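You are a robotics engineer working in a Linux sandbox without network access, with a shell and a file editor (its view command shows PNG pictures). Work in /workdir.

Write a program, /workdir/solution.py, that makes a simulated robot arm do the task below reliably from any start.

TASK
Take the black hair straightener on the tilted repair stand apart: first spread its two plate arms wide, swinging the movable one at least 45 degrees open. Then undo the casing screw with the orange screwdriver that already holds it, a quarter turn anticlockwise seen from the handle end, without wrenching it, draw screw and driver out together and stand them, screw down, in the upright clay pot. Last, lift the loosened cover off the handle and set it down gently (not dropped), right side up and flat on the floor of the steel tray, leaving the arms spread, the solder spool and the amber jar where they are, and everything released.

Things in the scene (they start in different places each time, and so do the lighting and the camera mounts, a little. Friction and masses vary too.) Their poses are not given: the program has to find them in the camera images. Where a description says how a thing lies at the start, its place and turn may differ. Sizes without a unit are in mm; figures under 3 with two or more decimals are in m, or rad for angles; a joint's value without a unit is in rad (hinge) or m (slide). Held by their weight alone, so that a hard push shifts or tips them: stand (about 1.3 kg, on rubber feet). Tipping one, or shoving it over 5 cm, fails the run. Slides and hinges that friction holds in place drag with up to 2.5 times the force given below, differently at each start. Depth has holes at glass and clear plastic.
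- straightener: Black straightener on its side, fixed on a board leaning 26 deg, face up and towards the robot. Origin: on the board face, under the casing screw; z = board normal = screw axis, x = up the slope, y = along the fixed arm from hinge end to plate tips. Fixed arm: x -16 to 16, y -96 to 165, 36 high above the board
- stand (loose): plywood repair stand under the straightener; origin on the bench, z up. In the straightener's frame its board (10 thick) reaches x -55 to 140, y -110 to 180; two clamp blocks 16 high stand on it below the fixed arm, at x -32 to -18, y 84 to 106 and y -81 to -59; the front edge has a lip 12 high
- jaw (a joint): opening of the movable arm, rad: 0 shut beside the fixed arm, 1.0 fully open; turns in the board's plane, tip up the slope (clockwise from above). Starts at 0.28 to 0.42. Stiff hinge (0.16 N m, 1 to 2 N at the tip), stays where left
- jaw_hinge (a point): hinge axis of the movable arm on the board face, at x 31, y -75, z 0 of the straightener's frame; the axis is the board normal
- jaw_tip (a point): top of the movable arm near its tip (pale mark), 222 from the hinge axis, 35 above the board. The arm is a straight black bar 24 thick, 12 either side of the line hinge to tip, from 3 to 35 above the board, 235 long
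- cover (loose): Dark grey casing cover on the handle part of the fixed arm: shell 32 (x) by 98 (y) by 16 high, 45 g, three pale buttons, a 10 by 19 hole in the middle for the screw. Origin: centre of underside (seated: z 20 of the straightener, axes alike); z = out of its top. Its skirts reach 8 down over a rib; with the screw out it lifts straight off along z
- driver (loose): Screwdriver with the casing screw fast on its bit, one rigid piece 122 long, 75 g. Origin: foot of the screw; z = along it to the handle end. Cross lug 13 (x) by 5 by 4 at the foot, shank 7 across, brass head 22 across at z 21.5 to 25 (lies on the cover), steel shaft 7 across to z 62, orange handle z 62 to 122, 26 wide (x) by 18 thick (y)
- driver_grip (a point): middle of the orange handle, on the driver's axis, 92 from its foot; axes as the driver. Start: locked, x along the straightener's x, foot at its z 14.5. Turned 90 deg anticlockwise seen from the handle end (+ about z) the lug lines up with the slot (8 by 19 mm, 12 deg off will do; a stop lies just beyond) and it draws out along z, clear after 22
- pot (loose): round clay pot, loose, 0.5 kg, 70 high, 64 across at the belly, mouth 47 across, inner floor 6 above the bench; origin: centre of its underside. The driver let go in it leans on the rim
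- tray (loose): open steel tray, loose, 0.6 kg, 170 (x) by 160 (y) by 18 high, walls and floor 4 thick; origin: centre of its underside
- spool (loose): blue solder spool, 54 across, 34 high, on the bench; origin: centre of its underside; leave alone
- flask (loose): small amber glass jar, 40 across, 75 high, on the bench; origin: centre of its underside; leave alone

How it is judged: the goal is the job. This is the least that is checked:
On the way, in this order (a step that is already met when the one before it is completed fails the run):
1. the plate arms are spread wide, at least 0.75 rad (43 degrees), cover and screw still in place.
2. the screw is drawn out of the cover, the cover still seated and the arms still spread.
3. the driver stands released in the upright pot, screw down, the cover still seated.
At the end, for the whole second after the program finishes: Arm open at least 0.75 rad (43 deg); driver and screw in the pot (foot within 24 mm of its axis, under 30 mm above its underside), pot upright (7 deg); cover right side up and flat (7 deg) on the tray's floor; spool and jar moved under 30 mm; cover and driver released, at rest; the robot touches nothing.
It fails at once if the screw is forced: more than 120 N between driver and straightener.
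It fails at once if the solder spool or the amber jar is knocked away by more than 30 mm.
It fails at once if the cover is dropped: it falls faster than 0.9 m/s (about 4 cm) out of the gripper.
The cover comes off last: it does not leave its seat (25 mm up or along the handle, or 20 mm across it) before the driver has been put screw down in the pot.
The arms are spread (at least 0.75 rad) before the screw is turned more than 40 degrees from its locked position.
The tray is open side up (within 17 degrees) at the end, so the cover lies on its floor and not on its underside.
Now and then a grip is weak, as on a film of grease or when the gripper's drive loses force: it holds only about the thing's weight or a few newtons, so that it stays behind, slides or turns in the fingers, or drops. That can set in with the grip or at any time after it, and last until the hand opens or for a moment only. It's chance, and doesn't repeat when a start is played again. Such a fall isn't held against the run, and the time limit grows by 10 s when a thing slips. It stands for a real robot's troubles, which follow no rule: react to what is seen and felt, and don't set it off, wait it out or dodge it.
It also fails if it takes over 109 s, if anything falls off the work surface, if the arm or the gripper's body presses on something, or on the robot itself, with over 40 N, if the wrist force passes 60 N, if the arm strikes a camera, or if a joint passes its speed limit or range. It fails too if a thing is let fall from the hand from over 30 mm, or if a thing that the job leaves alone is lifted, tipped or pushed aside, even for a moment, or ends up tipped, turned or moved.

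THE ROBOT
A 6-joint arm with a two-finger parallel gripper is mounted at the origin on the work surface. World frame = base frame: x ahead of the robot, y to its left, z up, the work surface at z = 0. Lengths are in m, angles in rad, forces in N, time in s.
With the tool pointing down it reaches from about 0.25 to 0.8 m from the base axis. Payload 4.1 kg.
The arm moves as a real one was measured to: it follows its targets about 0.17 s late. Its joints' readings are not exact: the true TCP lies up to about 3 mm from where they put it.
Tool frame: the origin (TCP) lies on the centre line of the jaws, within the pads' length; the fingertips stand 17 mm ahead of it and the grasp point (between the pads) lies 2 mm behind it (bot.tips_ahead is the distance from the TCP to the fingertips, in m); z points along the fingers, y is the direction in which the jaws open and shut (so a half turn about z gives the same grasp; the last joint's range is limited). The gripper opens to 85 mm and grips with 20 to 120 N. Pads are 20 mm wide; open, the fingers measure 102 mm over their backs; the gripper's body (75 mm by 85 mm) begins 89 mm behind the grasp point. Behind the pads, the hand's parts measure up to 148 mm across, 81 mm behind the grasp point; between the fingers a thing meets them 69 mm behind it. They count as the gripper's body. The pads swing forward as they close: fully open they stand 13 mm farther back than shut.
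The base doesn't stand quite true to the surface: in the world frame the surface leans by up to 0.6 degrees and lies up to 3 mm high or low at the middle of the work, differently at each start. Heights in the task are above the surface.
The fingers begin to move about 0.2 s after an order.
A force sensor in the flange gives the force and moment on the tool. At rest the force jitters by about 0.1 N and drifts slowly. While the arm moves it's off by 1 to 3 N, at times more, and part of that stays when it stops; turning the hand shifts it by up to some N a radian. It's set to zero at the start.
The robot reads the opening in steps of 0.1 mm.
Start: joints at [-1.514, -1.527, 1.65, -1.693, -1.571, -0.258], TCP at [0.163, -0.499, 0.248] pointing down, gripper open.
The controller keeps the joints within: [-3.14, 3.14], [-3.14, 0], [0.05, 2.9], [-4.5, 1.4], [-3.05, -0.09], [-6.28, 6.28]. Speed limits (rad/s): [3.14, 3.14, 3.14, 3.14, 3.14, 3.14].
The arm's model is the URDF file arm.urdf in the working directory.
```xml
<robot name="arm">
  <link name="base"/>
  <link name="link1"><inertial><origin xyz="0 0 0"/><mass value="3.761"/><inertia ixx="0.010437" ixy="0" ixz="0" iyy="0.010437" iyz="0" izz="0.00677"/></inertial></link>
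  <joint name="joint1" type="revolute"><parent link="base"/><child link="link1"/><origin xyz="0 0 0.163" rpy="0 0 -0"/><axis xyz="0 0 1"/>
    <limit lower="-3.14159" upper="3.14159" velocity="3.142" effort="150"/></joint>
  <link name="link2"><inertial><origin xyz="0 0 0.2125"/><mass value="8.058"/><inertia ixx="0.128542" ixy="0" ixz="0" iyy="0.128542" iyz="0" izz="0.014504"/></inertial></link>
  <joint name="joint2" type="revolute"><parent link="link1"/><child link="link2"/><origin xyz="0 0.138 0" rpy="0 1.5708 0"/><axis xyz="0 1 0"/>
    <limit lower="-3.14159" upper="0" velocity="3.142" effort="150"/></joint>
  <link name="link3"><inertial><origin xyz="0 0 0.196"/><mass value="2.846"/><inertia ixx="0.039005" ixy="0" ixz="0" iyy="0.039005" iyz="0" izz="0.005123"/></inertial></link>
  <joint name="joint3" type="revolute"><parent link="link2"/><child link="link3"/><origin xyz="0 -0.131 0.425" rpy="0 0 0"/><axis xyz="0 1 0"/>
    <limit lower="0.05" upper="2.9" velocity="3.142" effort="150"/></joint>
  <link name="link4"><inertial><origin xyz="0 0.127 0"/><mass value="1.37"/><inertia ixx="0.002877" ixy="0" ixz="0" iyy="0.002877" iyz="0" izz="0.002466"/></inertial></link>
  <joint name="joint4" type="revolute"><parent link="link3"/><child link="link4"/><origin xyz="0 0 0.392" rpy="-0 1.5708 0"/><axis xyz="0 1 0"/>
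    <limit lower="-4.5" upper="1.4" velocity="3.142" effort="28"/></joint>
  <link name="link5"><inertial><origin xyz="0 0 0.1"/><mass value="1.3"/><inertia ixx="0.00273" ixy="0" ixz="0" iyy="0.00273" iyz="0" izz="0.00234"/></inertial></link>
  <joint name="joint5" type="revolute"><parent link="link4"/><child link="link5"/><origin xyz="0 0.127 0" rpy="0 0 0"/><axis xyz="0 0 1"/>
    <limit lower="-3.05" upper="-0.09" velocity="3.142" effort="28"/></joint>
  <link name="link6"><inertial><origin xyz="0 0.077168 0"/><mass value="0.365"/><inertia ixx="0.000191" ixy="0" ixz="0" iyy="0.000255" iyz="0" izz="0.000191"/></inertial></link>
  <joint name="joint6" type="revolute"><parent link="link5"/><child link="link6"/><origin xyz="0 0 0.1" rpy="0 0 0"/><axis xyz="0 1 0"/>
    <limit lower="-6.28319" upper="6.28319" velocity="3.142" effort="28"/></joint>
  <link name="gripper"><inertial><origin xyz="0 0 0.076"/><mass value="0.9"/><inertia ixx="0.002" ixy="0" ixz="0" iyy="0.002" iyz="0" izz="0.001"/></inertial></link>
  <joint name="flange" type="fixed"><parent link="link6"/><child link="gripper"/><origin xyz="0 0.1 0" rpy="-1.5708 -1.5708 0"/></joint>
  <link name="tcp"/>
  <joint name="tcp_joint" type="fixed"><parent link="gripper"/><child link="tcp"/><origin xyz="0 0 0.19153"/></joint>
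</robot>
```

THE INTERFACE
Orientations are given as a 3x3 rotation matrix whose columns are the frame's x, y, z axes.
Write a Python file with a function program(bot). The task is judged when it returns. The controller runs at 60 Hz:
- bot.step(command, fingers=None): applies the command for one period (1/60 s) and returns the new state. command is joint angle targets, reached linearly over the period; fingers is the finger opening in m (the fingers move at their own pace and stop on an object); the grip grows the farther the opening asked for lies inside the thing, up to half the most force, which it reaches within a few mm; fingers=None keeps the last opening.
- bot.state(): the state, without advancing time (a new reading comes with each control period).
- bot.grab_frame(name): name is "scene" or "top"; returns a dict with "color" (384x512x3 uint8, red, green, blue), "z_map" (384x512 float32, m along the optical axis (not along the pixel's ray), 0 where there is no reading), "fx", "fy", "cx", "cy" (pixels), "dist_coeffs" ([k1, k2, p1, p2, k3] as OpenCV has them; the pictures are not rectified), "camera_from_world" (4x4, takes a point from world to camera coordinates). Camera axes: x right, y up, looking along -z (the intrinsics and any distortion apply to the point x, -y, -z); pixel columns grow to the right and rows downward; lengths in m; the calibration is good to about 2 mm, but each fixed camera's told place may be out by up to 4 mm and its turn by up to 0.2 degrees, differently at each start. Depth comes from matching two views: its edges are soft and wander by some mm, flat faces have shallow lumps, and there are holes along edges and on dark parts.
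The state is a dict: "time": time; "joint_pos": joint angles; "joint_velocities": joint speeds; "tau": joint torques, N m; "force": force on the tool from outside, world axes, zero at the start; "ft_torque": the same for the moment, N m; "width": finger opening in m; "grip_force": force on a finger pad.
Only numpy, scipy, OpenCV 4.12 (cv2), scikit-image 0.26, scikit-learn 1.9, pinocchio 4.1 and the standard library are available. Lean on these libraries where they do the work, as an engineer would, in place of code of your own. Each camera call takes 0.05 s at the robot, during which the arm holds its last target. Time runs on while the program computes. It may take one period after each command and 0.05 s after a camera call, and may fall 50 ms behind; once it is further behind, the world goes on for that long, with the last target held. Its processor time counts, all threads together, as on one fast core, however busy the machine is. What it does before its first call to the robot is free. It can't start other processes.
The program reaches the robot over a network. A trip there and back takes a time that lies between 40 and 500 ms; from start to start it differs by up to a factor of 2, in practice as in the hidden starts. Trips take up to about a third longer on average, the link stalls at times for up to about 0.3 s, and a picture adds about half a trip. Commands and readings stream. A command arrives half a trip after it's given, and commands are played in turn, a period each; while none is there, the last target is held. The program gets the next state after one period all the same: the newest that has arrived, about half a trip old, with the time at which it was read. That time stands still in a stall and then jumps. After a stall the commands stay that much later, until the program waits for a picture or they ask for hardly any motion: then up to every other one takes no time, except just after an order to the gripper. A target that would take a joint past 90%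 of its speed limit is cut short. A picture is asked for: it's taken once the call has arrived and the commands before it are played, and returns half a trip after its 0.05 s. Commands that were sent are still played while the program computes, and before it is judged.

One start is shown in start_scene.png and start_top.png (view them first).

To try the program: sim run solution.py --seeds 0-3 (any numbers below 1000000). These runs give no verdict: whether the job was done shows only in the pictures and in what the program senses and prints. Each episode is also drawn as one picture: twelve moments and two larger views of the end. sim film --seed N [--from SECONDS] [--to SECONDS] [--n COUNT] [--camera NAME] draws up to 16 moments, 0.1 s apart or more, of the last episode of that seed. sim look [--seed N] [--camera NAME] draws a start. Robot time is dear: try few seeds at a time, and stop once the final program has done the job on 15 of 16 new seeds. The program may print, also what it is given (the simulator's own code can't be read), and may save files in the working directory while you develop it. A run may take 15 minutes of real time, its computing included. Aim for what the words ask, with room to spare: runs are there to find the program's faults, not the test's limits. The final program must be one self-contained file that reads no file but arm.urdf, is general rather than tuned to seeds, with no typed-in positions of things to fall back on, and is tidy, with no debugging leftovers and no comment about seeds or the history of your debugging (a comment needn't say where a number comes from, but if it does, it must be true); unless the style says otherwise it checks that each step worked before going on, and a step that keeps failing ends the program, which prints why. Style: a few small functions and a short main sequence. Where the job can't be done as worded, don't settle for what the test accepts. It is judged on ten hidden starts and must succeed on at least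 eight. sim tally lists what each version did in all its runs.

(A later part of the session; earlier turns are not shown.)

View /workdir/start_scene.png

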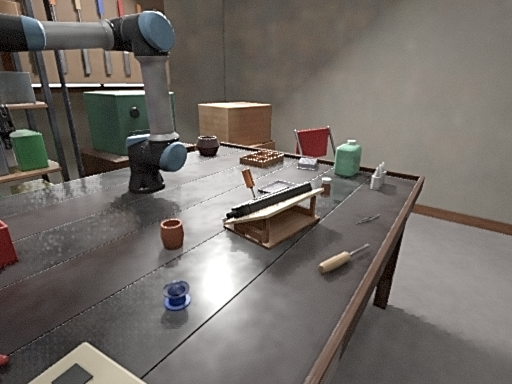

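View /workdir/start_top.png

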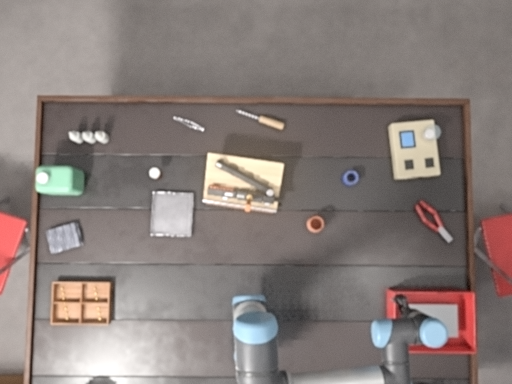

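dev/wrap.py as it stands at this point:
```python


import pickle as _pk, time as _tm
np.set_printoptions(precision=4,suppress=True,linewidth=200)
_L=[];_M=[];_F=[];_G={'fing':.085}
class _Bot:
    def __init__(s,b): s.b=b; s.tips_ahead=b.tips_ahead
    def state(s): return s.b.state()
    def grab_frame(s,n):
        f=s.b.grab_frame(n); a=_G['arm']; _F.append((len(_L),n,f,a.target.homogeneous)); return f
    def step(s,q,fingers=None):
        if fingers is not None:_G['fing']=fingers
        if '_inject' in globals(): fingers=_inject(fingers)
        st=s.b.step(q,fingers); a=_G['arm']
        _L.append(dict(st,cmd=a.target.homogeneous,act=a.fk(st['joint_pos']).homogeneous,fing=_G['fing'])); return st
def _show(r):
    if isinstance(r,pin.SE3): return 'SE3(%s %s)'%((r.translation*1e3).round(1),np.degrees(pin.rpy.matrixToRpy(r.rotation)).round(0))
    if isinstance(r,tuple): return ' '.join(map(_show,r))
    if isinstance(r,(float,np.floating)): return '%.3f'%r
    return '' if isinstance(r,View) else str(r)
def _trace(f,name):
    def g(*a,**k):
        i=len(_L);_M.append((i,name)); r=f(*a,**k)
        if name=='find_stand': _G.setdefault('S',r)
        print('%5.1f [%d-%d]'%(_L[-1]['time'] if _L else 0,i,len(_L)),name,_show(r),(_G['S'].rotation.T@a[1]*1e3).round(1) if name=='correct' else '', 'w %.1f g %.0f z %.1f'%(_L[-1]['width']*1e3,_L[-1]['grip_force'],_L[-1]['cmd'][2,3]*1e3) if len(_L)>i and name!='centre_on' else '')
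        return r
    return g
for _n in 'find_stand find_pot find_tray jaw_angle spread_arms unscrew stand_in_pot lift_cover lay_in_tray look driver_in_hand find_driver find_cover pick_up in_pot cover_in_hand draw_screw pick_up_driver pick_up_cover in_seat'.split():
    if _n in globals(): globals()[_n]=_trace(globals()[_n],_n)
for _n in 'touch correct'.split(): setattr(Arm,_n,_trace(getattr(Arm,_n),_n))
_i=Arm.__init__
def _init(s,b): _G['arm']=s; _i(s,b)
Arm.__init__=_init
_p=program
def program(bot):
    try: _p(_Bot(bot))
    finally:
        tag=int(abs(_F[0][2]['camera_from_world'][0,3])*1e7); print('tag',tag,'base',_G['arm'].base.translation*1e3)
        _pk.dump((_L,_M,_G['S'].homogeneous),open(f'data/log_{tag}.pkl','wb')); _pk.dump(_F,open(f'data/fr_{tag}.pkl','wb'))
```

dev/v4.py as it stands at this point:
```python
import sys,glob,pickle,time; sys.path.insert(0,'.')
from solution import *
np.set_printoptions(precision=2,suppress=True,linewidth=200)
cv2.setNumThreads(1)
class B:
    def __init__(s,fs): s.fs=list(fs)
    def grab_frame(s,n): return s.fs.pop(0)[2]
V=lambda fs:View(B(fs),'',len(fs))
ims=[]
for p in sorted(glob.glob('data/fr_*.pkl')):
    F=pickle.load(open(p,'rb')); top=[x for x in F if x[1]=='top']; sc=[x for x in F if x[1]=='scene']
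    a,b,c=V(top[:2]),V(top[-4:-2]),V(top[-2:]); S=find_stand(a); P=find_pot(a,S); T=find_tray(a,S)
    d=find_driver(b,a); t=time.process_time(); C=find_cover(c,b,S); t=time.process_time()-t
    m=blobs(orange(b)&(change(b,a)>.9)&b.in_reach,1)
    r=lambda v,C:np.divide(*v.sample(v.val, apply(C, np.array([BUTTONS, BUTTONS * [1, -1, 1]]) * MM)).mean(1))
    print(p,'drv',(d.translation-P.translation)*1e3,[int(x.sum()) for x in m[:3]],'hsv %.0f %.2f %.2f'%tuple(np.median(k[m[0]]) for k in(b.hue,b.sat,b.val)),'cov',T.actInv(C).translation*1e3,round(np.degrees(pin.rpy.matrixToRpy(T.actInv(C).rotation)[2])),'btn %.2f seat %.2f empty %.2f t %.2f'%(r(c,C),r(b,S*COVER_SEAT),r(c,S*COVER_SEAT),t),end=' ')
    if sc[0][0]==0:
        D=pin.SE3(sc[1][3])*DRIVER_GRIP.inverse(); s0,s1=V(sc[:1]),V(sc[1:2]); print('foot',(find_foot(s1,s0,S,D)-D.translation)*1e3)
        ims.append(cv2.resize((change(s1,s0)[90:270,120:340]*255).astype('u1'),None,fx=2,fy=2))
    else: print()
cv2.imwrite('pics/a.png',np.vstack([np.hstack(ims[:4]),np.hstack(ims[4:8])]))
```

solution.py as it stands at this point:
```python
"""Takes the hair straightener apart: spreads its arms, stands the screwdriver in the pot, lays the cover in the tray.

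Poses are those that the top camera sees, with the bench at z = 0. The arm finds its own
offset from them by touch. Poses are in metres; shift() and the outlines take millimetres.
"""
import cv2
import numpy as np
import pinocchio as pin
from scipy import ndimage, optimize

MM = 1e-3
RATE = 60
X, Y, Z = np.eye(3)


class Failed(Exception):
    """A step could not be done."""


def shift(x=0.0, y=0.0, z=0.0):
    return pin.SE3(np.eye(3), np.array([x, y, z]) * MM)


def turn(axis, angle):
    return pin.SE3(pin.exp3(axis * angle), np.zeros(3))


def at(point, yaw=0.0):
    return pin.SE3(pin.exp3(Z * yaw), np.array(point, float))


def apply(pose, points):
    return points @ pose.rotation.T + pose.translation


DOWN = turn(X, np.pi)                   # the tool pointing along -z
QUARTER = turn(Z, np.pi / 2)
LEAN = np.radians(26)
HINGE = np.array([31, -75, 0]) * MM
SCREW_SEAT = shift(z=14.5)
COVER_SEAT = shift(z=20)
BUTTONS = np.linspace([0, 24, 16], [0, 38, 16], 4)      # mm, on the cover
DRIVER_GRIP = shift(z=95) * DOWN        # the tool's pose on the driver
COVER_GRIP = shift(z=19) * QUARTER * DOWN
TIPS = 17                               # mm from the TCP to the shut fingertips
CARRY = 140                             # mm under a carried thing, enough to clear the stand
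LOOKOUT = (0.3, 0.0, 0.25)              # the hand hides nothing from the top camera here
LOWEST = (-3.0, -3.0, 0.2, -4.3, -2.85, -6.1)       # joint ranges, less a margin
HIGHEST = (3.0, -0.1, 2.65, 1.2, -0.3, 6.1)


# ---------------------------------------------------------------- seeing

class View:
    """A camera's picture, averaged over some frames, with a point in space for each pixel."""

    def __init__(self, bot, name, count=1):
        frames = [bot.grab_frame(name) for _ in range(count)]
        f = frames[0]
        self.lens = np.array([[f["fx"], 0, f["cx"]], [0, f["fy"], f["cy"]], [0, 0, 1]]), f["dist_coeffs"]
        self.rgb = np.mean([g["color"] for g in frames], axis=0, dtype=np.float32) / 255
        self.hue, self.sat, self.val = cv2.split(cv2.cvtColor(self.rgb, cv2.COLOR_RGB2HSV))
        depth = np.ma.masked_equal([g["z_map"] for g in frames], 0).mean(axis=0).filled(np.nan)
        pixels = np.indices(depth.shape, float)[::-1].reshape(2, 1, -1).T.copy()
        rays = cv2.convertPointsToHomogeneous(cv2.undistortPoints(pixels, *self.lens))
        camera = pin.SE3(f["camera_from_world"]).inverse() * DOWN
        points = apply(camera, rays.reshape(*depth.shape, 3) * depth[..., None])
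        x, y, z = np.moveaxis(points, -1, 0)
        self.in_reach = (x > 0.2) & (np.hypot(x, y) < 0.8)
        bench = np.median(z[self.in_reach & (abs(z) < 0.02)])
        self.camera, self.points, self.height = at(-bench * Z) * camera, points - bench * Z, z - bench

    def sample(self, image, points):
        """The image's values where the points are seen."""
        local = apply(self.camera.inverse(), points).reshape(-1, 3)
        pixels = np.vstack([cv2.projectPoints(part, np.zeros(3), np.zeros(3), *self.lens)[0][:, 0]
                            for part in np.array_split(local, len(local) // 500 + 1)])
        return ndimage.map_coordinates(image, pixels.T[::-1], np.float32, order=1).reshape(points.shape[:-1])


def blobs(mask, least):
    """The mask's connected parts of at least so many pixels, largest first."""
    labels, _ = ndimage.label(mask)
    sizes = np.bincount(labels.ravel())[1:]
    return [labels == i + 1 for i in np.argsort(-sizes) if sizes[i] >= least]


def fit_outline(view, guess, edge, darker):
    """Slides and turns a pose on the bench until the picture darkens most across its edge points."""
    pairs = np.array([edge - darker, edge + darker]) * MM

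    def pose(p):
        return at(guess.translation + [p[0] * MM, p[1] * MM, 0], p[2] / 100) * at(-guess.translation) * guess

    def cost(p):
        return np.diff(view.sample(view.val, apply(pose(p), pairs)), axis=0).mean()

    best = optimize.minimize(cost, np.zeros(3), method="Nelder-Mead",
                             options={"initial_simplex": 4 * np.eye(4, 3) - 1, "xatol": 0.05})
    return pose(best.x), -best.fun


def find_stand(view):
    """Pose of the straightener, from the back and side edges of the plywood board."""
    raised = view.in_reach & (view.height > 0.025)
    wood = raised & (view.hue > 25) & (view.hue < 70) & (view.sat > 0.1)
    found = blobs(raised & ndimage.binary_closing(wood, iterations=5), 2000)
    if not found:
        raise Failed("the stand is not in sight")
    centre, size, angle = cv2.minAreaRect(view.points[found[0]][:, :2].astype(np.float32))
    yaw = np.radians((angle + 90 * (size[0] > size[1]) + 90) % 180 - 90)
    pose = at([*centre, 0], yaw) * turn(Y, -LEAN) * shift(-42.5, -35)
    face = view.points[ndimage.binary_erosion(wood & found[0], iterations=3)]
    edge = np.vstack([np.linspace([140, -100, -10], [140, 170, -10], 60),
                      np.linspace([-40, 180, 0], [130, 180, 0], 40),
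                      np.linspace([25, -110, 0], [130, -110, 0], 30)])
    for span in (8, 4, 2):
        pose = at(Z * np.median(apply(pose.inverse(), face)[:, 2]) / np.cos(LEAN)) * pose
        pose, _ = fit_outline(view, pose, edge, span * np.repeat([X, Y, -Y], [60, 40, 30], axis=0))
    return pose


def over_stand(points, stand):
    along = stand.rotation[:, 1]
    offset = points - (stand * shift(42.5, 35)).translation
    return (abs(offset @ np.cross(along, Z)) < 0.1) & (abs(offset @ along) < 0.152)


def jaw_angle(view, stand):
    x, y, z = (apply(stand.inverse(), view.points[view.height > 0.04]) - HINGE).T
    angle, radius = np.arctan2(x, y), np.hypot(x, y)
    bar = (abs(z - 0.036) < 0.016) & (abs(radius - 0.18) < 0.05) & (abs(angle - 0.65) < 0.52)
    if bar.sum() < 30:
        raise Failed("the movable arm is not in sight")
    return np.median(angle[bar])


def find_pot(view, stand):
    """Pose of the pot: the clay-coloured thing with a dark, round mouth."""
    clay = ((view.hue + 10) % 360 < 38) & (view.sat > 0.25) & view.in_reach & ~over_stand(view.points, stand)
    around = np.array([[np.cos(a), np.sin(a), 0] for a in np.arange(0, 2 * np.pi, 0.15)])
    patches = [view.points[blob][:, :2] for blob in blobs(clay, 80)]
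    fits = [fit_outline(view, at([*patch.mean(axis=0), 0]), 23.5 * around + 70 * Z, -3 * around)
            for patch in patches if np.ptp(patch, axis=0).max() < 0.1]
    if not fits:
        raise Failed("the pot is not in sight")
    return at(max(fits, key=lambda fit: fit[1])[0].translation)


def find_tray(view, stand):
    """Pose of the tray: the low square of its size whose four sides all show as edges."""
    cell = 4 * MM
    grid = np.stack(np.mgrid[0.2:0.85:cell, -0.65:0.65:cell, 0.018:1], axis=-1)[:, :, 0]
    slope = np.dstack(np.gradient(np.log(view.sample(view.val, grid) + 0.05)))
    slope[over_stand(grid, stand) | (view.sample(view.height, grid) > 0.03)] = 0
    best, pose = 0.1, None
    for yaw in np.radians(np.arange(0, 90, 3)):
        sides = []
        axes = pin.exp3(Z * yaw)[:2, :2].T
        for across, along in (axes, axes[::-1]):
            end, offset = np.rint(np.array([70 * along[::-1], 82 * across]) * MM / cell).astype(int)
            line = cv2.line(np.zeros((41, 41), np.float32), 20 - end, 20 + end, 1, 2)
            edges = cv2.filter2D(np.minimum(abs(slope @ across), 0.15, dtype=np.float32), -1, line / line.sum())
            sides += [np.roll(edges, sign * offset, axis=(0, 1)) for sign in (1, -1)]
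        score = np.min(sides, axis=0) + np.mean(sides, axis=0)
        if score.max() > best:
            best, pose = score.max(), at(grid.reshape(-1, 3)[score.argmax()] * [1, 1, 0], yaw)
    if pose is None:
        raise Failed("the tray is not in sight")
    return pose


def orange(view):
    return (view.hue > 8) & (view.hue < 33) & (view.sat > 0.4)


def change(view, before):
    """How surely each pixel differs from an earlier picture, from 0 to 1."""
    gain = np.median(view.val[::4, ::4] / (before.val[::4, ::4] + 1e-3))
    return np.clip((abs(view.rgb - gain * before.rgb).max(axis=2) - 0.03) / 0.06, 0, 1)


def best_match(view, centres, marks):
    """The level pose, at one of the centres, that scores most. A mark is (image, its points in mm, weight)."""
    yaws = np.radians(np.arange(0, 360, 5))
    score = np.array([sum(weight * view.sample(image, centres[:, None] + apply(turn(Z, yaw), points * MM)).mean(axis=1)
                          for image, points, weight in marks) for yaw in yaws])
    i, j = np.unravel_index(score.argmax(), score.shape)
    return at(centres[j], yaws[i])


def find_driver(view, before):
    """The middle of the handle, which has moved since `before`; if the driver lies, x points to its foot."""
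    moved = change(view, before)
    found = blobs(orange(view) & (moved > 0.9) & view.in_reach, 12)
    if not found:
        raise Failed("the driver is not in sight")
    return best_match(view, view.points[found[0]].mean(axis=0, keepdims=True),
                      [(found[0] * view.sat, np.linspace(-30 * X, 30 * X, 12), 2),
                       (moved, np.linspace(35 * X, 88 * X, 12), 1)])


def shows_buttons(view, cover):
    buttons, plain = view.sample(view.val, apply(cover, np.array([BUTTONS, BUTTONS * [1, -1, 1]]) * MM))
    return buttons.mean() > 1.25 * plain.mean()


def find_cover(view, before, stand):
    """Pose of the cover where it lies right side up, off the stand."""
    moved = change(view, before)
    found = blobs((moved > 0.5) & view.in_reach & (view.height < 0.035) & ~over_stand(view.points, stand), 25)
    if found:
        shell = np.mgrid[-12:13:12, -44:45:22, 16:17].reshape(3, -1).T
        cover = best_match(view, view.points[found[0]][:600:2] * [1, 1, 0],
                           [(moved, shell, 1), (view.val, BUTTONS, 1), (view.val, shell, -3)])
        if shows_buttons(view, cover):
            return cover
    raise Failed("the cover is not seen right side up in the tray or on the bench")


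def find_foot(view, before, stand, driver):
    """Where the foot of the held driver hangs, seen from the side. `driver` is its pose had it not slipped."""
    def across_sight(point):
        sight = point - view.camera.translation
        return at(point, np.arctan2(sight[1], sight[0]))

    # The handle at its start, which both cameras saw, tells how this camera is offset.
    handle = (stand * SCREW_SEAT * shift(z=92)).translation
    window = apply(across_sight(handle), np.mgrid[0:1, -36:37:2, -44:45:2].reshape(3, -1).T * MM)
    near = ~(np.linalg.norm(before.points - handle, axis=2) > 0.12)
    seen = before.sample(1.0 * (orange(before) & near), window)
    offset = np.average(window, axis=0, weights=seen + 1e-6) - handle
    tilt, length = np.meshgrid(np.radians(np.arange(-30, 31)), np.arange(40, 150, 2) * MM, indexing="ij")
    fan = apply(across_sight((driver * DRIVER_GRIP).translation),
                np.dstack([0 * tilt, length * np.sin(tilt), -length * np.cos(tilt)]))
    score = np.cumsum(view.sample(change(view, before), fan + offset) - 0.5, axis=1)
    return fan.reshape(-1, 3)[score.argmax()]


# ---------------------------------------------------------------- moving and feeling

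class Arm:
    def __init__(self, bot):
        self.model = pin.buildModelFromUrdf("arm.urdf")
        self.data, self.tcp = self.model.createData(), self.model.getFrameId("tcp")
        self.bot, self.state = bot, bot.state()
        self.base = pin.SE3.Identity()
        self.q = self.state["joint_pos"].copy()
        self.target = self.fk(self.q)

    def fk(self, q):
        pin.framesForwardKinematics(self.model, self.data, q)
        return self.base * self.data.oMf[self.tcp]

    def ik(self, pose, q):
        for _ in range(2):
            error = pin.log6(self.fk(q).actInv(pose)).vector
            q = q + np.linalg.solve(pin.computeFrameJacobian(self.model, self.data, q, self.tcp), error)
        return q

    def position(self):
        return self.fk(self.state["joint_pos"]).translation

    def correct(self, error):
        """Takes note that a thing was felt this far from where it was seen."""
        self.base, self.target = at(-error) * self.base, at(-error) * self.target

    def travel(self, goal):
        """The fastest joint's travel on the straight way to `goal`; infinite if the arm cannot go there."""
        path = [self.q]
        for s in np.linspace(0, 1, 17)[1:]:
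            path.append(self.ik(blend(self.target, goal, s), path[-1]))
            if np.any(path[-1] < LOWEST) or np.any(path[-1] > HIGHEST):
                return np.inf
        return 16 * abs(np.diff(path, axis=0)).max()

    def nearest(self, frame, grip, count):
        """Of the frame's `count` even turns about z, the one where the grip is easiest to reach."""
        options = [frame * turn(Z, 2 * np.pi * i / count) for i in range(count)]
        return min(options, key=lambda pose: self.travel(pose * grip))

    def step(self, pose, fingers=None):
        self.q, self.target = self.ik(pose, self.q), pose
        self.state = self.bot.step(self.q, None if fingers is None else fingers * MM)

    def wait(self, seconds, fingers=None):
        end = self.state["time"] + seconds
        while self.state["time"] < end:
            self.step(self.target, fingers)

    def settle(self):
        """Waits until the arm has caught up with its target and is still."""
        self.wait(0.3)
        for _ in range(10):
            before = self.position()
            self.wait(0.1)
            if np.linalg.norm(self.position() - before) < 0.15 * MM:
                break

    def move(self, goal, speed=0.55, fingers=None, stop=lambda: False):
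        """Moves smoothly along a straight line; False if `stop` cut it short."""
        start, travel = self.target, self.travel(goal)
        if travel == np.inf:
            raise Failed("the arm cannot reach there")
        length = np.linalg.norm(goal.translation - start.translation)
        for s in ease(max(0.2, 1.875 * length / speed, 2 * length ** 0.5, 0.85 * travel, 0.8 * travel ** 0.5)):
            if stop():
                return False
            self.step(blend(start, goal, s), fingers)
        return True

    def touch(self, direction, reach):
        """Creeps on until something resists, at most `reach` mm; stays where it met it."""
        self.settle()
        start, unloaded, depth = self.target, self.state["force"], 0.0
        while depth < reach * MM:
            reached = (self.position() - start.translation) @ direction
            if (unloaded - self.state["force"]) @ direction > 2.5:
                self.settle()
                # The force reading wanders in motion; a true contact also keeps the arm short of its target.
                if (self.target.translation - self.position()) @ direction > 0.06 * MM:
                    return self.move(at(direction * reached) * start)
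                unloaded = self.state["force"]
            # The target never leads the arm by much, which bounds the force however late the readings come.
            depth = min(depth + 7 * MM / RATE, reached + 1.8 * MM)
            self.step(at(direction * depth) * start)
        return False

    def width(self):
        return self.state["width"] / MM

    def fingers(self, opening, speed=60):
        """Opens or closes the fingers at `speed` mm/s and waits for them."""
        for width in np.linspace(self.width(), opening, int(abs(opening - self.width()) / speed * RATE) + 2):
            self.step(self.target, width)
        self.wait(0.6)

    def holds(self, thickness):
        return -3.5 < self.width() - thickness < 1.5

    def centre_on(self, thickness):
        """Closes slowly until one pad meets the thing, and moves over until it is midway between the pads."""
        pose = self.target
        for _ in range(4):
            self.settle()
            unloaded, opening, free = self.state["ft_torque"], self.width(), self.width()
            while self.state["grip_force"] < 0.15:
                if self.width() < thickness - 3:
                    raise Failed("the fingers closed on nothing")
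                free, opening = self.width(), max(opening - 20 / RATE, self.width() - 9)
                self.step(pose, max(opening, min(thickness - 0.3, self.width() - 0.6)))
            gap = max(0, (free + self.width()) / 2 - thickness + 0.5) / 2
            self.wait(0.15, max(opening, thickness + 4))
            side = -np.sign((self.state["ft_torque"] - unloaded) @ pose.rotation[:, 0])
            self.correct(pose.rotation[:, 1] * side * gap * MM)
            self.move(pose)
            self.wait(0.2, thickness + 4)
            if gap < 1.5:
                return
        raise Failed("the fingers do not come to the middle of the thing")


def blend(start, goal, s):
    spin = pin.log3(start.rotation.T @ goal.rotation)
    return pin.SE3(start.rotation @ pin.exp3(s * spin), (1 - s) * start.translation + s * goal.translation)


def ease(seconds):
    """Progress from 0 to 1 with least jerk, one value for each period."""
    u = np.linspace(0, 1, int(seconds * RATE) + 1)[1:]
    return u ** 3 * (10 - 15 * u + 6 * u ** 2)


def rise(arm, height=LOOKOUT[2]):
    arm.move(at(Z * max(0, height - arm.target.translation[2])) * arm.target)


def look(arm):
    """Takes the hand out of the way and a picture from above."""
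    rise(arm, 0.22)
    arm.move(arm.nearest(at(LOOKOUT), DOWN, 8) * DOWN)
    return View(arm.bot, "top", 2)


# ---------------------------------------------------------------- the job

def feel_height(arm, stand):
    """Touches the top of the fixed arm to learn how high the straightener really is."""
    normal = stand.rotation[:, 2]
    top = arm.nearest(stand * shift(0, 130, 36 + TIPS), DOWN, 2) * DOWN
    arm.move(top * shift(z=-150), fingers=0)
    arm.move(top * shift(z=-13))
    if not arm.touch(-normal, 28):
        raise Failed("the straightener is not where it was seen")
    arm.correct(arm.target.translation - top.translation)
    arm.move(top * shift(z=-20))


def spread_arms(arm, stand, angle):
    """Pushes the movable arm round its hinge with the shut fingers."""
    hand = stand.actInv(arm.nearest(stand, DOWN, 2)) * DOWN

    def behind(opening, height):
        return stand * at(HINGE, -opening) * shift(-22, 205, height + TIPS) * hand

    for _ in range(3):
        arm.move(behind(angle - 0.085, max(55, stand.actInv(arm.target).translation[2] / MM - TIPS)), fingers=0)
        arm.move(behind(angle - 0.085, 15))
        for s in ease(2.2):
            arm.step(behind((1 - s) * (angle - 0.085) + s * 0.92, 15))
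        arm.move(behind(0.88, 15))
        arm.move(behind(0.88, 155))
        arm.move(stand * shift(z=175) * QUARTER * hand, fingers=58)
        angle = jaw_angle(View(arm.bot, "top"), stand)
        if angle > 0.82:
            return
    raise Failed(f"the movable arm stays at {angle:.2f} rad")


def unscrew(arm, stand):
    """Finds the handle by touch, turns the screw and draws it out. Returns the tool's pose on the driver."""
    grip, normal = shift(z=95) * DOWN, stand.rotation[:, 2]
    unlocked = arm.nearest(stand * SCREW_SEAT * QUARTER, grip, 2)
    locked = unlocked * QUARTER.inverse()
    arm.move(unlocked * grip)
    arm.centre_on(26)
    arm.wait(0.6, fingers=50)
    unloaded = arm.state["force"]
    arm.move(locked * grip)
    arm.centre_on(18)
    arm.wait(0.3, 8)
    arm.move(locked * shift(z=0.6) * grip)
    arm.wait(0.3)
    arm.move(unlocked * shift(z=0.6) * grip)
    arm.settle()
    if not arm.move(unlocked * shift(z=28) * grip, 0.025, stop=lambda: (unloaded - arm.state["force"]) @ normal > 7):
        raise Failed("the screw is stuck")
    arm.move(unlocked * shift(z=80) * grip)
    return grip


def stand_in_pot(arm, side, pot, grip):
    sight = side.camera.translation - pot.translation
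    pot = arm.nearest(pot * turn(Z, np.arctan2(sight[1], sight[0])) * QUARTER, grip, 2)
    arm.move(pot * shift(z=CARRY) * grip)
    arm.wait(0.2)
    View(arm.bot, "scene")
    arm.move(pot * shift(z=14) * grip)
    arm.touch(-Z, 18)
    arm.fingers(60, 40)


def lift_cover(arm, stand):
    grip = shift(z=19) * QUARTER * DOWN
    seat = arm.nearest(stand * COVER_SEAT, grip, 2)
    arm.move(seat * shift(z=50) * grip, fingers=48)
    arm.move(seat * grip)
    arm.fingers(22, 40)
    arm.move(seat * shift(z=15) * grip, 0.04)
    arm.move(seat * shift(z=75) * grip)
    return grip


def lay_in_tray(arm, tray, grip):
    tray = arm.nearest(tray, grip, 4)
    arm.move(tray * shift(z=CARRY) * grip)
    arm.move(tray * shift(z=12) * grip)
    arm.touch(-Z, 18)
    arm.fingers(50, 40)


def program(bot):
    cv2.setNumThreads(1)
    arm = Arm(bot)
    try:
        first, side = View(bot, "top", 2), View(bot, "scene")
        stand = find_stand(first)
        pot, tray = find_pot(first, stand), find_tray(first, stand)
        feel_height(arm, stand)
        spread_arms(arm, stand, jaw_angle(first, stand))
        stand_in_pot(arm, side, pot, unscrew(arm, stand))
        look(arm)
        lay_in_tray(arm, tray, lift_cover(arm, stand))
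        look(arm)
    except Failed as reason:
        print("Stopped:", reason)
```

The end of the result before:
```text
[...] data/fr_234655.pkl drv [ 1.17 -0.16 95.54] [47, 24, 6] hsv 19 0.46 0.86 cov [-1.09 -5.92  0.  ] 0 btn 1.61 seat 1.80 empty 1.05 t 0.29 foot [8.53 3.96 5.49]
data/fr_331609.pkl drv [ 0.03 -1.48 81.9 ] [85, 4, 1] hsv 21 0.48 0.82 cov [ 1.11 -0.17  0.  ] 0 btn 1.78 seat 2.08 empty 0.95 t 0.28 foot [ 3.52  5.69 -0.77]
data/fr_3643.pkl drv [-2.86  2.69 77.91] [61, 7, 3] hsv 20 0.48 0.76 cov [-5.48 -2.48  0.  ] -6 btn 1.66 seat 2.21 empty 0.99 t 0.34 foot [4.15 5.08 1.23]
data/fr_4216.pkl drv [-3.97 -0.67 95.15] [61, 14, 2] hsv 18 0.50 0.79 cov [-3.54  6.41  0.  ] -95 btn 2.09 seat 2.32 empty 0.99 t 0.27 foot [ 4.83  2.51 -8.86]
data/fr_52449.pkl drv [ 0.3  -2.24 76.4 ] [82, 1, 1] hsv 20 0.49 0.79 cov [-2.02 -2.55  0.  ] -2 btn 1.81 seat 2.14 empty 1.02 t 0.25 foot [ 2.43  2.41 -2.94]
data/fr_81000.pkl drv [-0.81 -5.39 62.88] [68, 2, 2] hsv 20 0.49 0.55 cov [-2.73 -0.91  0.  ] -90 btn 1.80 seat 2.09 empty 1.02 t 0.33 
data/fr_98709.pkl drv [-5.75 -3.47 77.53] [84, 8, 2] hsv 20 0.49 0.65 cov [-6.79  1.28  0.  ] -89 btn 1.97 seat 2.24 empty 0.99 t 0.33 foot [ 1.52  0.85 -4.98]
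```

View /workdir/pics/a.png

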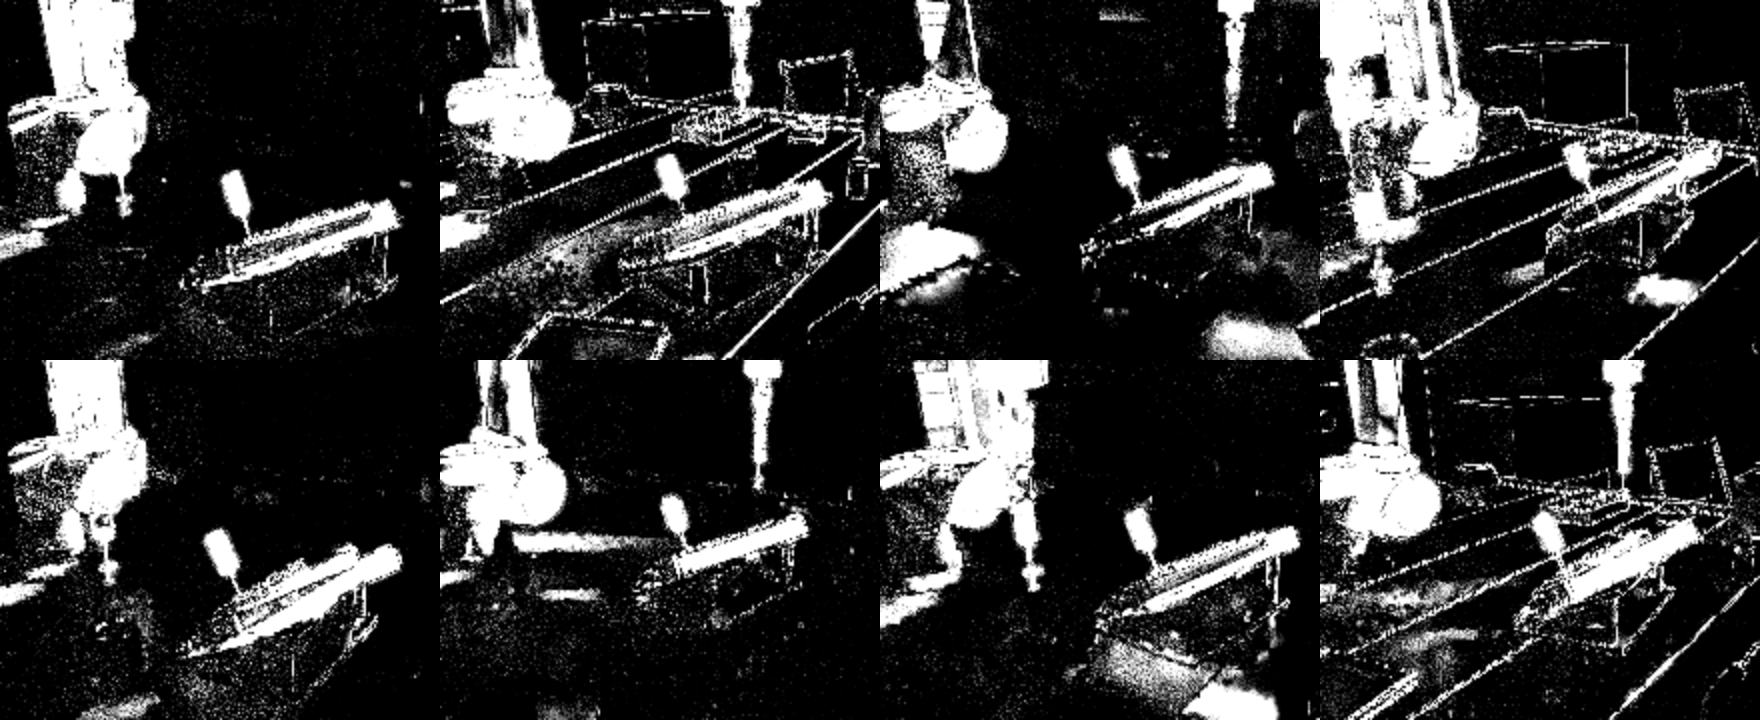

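```bash
cd /workdir; python3 - <<'E'
s=open('solution.py').read()
def rep(a,b):
    global s
    assert a in s,a
    s=s.replace(a,b)
def between(a,b,new):
    global s
    i=s.index(a); j=s.index(b,i) if b else len(s); s=s[:i]+new+s[j:]
rep("import ndimage, optimize","import ndimage, optimize, spatial")
rep("(view.hue > 25) & (view.hue < 70) & (view.sat > 0.1)","(view.hue > 18) & (view.hue < 75) & (view.sat > 0.1) & (view.val > 0.4)")
rep("(view.sat > 0.4)","(view.sat > 0.33)")
between("    gain = np.median","def best_match",'''    (right, down), _ = cv2.phaseCorrelate(before.val.copy(), view.val.copy())
    earlier = cv2.warpAffine(before.rgb, np.array([[1, 0, right], [0, 1, down]]), view.val.shape[::-1])
    gain = np.median(view.val[::4, ::4] / (before.val[::4, ::4] + 1e-3))
    return np.clip((abs(view.rgb - gain * earlier).max(axis=2) - 0.03) / 0.06, 0, 1)


''')
rep("def find_driver(view, before):\n    \"\"\"The middle of the handle, which has moved since `before`; if","def find_driver(view, before, stand):\n    \"\"\"The middle of the handle, once it is off the stand; if")
rep("(moved > 0.9) & view.in_reach, 12)","(moved > 0.9) & view.in_reach & ~over_stand(view.points, stand), 12)")
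rep('"the driver is not in sight"','"the driver is not seen in the pot or on the bench"')
rep("> 1.25 * plain","> 1.35 * plain")
rep("fan.reshape(-1, 3)[score.argmax()]","fan.reshape(-1, 3)[ndimage.gaussian_filter(score, 2).argmax()]")
rep("def shows_buttons(",'''def shows_handle(view, driver):
    return view.sample(1.0 * orange(view), apply(driver, np.linspace(95 * Z, 122 * Z, 6) * MM)).mean() > 0.4


def shows_buttons(''')
rep("# ---------------------------------------------------------------- moving",'''def hand_fits(view, tool):
    """Whether the hand can come down to this pose without meeting anything tall."""
    fingers = np.mgrid[-10:11:20, -36:37:12, -45:16:15].reshape(3, -1).T
    body = np.mgrid[-38:39:19, -75:76:15, -200:-59:20].reshape(3, -1).T
    hand, tall = apply(tool, np.vstack([fingers, body]) * MM), view.points[view.in_reach & (view.height > 0.022)]
    close = spatial.KDTree(tall[:, :2]).query_ball_point(hand[:, :2], 15 * MM)
    return all(np.all(tall[i, 2] < point[2] - 5 * MM) for point, i in zip(hand, close))


# ---------------------------------------------------------------- moving''')
between("    def fingers(","    def centre_on",'''    def firm(self):
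        return self.state["grip_force"] > 40

    def empty(self):
        return self.width() < SHUT + 4

    def grip(self):
        """Closes on the thing, and gives way to the pads, which swing forward as they squeeze."""
        for width in np.arange(self.width(), SHUT, -60 / RATE):
            self.step(self.target, width)
        self.wait(0.55, SHUT)
        self.move(at(1.5 * (self.position() - self.target.translation)) * self.target)

''')
rep("TIPS = 17","SHUT = 6                                # mm asked of the fingers in a grip\nTIPS = 17")
rep(" - thickness + 0.5) / 2"," - thickness) / 2")
rep('''        self.state = self.bot.step(self.q, None if fingers is None else fingers * MM)
''','''        self.state = self.bot.step(self.q, None if fingers is None else fingers * MM)
        self.hold_in_doubt |= not self.firm()
''')
rep('''        self.target = self.fk(self.q)
''','''        self.target = self.fk(self.q)
        self.hold_in_doubt = True       # the thing may not sit in the fingers as planned
''')
between("    def touch(","    def width(",'''    def touch(self, direction, reach):
        """Creeps on until something resists, at most `reach` mm; stays where it met it."""
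        self.settle()
        start, unloaded, depth = self.target, self.state["force"], 0.0
        deadline = self.state["time"] + 2 + reach / 2
        while depth < reach * MM and self.state["time"] < deadline:
            reached = (self.position() - start.translation) @ direction
            if (unloaded - self.state["force"]) @ direction > 2.5:
                self.settle()
                # The force reading wanders in motion; a true contact also keeps the arm short of its target.
                if (self.target.translation - self.position()) @ direction > 0.06 * MM:
                    return self.move(at(direction * reached) * start)
                unloaded = self.state["force"]
            # The target never leads the arm by much, which bounds the force however late the readings come.
            depth = min(depth + 7 * MM / RATE, reached + 1.6 * MM)
            self.step(at(direction * depth) * start)
        return False

''')
between("def rise(","# ---------------------------------------------------------------- the job",'''def rise(arm):
    arm.move(at(Z * max(0, 0.21 - arm.target.translation[2])) * arm.target)


def look(arm):
    """Takes the hand out of the way and a picture from above."""
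    rise(arm)
    arm.move(arm.nearest(at(LOOKOUT), DOWN, 8) * DOWN)
    return View(arm.bot, "top", 2)


def first_free(arm, view, frames, grip):
    """The first of the frames, as it is or half turned, where the hand has room and the arm can reach."""
    for frame in frames:
        options = [pose for pose in (frame, frame * turn(Z, np.pi)) if hand_fits(view, pose * grip)]
        travels = [arm.travel(pose * grip) for pose in options]
        if min(travels, default=np.inf) < np.inf:
            return options[np.argmin(travels)]
    raise Failed("there is no room for the hand")


def draw_off(arm, seated, thickness):
    """Grips the thing between the open fingers and draws it straight off its seat."""
    out = -seated.rotation[:, 2]
    for _ in range(4):
        arm.grip()
        arm.wait(0.35)
        unloaded = arm.state["force"]
        if arm.move(seated * shift(z=-12), 0.03,
                    stop=lambda: not arm.firm() or (unloaded - arm.state["force"]) @ out > 8):
            arm.hold_in_doubt = False
            arm.move(seated * shift(z=-78), 0.14)
            return
        if (arm.target.translation - seated.translation) @ out > 2 * MM:
            arm.touch(-out, (arm.target.translation - seated.translation) @ out / MM)
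        arm.wait(0.6, thickness + 14)
        arm.move(seated)
    raise Failed("the part sticks in its seat, or the grip stays weak")


def pick_up(arm, view, place, slants):
    """Picks up a fallen thing that lies along the place's x. Returns the tool's pose as it gripped."""
    frames = [place * shift(z=20) * turn(Y, -np.radians(slant)) for slant in slants]
    tool = first_free(arm, view, frames, DOWN) * DOWN
    arm.move(shift(z=190) * tool, fingers=54)
    arm.move(shift(z=20) * tool)
    if not arm.touch(-Z, 36):
        raise Failed("the bench was not felt beside the fallen part")
    arm.move(shift(z=5) * arm.target)
    arm.grip()
    tool = arm.target
    rise(arm)
    return tool


''')
between("def unscrew(",None,'''def turn_screw(arm, stand):
    """Finds the handle's axis by touch and turns it a quarter. Returns the driver's pose."""
    unlocked = arm.nearest(stand * SCREW_SEAT * QUARTER, DRIVER_GRIP, 2)
    arm.move(unlocked * DRIVER_GRIP)
    arm.centre_on(26)
    for _ in range(3):
        arm.wait(0.4, fingers=50)
        arm.move(unlocked * QUARTER.inverse() * DRIVER_GRIP)
        arm.centre_on(18)
        arm.grip()
        arm.move(arm.target * QUARTER.inverse())
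        arm.wait(0.25)
        if arm.width() < 24:            # or else the fingers have slid round to the handle's wide way
            return unlocked
    raise Failed("the screw does not turn")


def stand_in_pot(arm, bench, grip):
    """Carries the driver over the pot, edge on to the side camera, and lowers it to the pot's floor."""
    sight = bench.side.camera.translation - bench.pot.translation
    floors = [bench.pot * shift(z=6) * turn(Z, np.arctan2(sight[1], sight[0]) + np.radians(angle))
              for angle in (90, 60, 120, 30, 150)]
    floor = first_free(arm, bench.top, floors, grip)
    above, margin = floor * shift(z=CARRY - 10), 11
    arm.move(above * grip)
    if arm.empty():
        return
    arm.wait(0.2)
    slip = find_foot(View(arm.bot, "scene"), bench.side, bench.stand, above) - above.translation
    if np.linalg.norm(slip) > (6 if arm.hold_in_doubt else 14) * MM:
        floor, margin = at(-slip) * floor, 16
        arm.move(at(-slip * [1, 1, 0]) * arm.target)
    arm.move(floor * shift(z=margin) * grip, 0.2)
    arm.touch(-Z, 2 * margin)
    arm.wait(0.7, fingers=75)


def put_driver_away(arm, bench, unlocked):
    """Draws the screw out and stands the driver in the pot, fetching it again if it slips away."""
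    draw_off(arm, unlocked * DRIVER_GRIP, 18)
    grip = DRIVER_GRIP
    for tries_left in (2, 1, 0):
        if not arm.empty():
            stand_in_pot(arm, bench, grip)
        view = look(arm)
        handle = None if shows_handle(view, unlocked) else find_driver(view, bench.top, bench.stand)
        if handle is not None and np.linalg.norm((handle.translation - bench.pot.translation)[:2]) < 32 * MM:
            return view
        if not tries_left:
            raise Failed("the driver does not get into the pot")
        if handle is None:
            arm.move(unlocked * shift(z=65) * DRIVER_GRIP, fingers=40)
            arm.move(unlocked * DRIVER_GRIP)
            draw_off(arm, unlocked * DRIVER_GRIP, 18)
        else:
            place = at(-handle.translation * Z) * handle
            driver = place * shift(x=92, z=10) * turn(Y, -np.pi / 2)
            grip = driver.actInv(pick_up(arm, view, place, (45, 32, 20)))


def lay_in_tray(arm, tray, grip):
    floor = arm.nearest(tray * shift(z=4), grip, 4)
    arm.move(floor * shift(z=CARRY) * grip)
    if arm.empty():
        return
    arm.move(floor * shift(z=24) * grip)
    margin = 24 if arm.hold_in_doubt else 11
    arm.move(floor * shift(z=margin) * grip, 0.05)
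    arm.touch(-Z, margin + 9)
    arm.wait(0.6, fingers=52)


def put_cover_away(arm, bench, before):
    """Lifts the cover off and lays it in the tray, fetching it again if it slips away."""
    view, seat = before, bench.stand * COVER_SEAT
    corners = np.mgrid[-16:17:32, -49:50:98, 0:1].reshape(3, -1).T * MM
    for tries_left in (3, 2, 1, 0):
        cover = None if shows_buttons(view, seat) else find_cover(view, before, bench.stand)
        if cover is not None and abs(apply(bench.tray.actInv(cover), corners)).max() < 76 * MM:
            return view
        if not tries_left:
            raise Failed("the cover does not get into the tray")
        if cover is None:
            seated, grip = arm.nearest(seat, COVER_GRIP, 2) * COVER_GRIP, COVER_GRIP
            arm.move(seated * shift(z=-60), fingers=48)
            arm.move(seated)
            draw_off(arm, seated, 32)
        else:
            grip = cover.actInv(pick_up(arm, view, cover * QUARTER, (0,)))
        if not arm.empty():
            lay_in_tray(arm, bench.tray, grip)


def survey(bot):
    top, side = View(bot, "top", 2), View(bot, "scene")
    stand = find_stand(top)
    return SimpleNamespace(top=top, side=side, stand=stand, pot=find_pot(top, stand), tray=find_tray(top, stand))


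def program(bot):
    cv2.setNumThreads(1)
    arm = Arm(bot)
    try:
        bench = survey(bot)
        feel_height(arm, bench.stand)
        spread_arms(arm, bench.stand, jaw_angle(bench.top, bench.stand))
        unlocked = turn_screw(arm, bench.stand)
        view = put_driver_away(arm, bench, unlocked)
        view = put_cover_away(arm, bench, view)
        if jaw_angle(view, bench.stand) < np.pi / 4:
            raise Failed("the arms are no longer spread")
        print("Done: arms spread, driver in the pot, cover in the tray.")
    except Failed as reason:
        print("Stopped:", reason)
''')
rep("import cv2\n","from types import SimpleNamespace\n\nimport cv2\n")
rep("    for _ in range(3):\n        arm.move(behind","    for goal in (0.92, 0.96, 0.99):\n        arm.move(behind")
rep("s * 0.92","s * goal"); rep("behind(0.88,","behind(goal - 0.04,")
open('solution.py','w').write(s)
w=open('dev/wrap.py').read()
w=w.replace("driver_in_hand","turn_screw draw_off find_foot shows_handle")
open('dev/wrap.py','w').write(w)
E
sed -i 's/find_driver(b,a)/find_driver(b,a,S)/; s/&b.in_reach,1)/\&b.in_reach\&~over_stand(b.points,S),1)/' dev/v4.py
cat >> dev/v4.py <<'E'
for p in sorted(glob.glob('data/fr_*.pkl')):
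    F=pickle.load(open(p,'rb')); top=[x for x in F if x[1]=='top']
    a,b=V(top[:2]),V(top[-4:-2]); S=find_stand(a); P=find_pot(a,S)
    m=np.linalg.norm(a.points[...,:2]-P.translation[:2],axis=2)<.028; w=over_stand(a.points,S)&(a.val>.55)
    t=time.process_time(); h=hand_fits(a,P*shift(z=6)*DRIVER_GRIP); t=time.process_time()-t
    print(S.translation*1e3,shows_handle(a,S*SCREW_SEAT),shows_handle(b,S*SCREW_SEAT),h,round(t,3),'pot',np.percentile(a.hue[m],[10,90]),np.percentile(a.sat[m],[10,50]),'wood',np.percentile(a.hue[w],[20,80]),np.percentile(a.sat[w],[20]),np.median(a.val[w]))
E
python3 dev/v4.py
```

```text
data/fr_12568.pkl drv [-8.63 -2.21 70.21] [42, 8, 7] hsv 17 0.49 0.62 cov [-3.65  2.73  0.  ] -5 btn 1.83 seat 2.30 empty 0.99 t 0.38 foot [ 3.28  3.94 -2.87]
data/fr_149281.pkl drv [ 1.17 -4.39 78.9 ] [55, 25, 12] hsv 19 0.44 0.85 cov [-3.19  5.19  0.  ] -91 btn 1.71 seat 2.11 empty 0.96 t 0.31 
data/fr_213984.pkl drv [ 2.55 -0.39 98.65] [58, 38, 3] hsv 20 0.46 0.84 cov [1.89 0.1  0.  ] -89 btn 2.23 seat 2.78 empty 1.27 t 0.33 foot [5.39 3.21 5.22]
data/fr_234655.pkl drv [ 1.13  1.6  93.96] [51, 33, 6] hsv 20 0.46 0.86 cov [-1.09 -5.92  0.  ] 0 btn 1.61 seat 1.79 empty 1.05 t 0.28 foot [ 3.04  1.41 -0.94]
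data/fr_331609.pkl drv [ 0.03 -1.48 81.9 ] [85, 7, 1] hsv 21 0.48 0.82 cov [ 1.11 -0.17  0.  ] 0 btn 1.78 seat 2.08 empty 0.96 t 0.29 foot [ 1.76  2.85 -0.94]
data/fr_3643.pkl drv [-2.7   2.59 78.68] [60, 8, 3] hsv 20 0.47 0.77 cov [-5.48 -2.48  0.  ] -6 btn 1.66 seat 2.21 empty 0.99 t 0.32 foot [4.15 5.08 1.23]
data/fr_4216.pkl drv [-2.5   1.68 94.46] [71, 17, 1] hsv 18 0.47 0.83 cov [-3.54  6.41  0.  ] -95 btn 2.09 seat 2.31 empty 0.99 t 0.29 foot [  0.   0. -11.]
data/fr_52449.pkl drv [ 0.64 -5.19 72.51] [92, 2, 1] hsv 20 0.49 0.74 cov [-2.02 -2.55  0.  ] -2 btn 1.81 seat 2.14 empty 1.02 t 0.30 foot [ 3.64  3.61 -2.87]
data/fr_81000.pkl drv [-0.53 -6.11 62.13] [82, 3, 2] hsv 19 0.44 0.56 cov [-1.05  3.08  0.  ] -90 btn 1.86 seat 2.09 empty 1.02 t 0.30 
data/fr_98709.pkl drv [-6.18 -2.71 76.18] [95, 8, 7] hsv 19 0.48 0.65 cov [-7.35 -1.91  0.  ] -84 btn 1.97 seat 2.23 empty 0.99 t 0.35 foot [ 3.05  1.7  -4.94]
[587.75 -66.45  51.08] True False True 0.015 pot [12.69 13.88] [0.31 0.57] wood [34.81 39.  ] [0.22] 0.8568627
[590.03 -83.1   48.27] True False True 0.009 pot [14.07 15.72] [0.31 0.53] wood [37.87 42.27] [0.2] 0.75490195
[579.91 -53.09  53.05] True False True 0.012 pot [12.46 14.26] [0.33 0.49] wood [34.18 37.98] [0.2] 0.8990196
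[536.34  41.6   47.87] True False True 0.008 pot [11.47 13.66] [0.34 0.53] wood [28.7 33.6] [0.19] 0.84705883
[482.25 124.51  50.12] True False True 0.008 pot [15.12 17.61] [0.33 0.52] wood [36.76 39.27] [0.19] 0.8980392
[ 607.63 -112.45   50.85] True False True 0.007 pot [14.87 16.6 ] [0.33 0.5 ] wood [33.81 36.  ] [0.22] 0.8372549
[483.31 100.84  52.14] True False True 0.008 pot [13.72 16.58] [0.35 0.56] wood [33.33 35.38] [0.21] 0.83137256
[589.86   3.38  53.51] True False True 0.008 pot [13.24 14.7 ] [0.34 0.53] wood [28.12 30.59] [0.2] 0.92156863
[587.14  39.    50.77] True False True 0.008 pot [13.68 15.25] [0.32 0.48] wood [32.09 35.81] [0.2] 0.9078431
[529.44  58.35  49.15] True False True 0.008 pot [12.2  15.22] [0.35 0.53] wood [36.12 38.92] [0.22] 0.8745098
```

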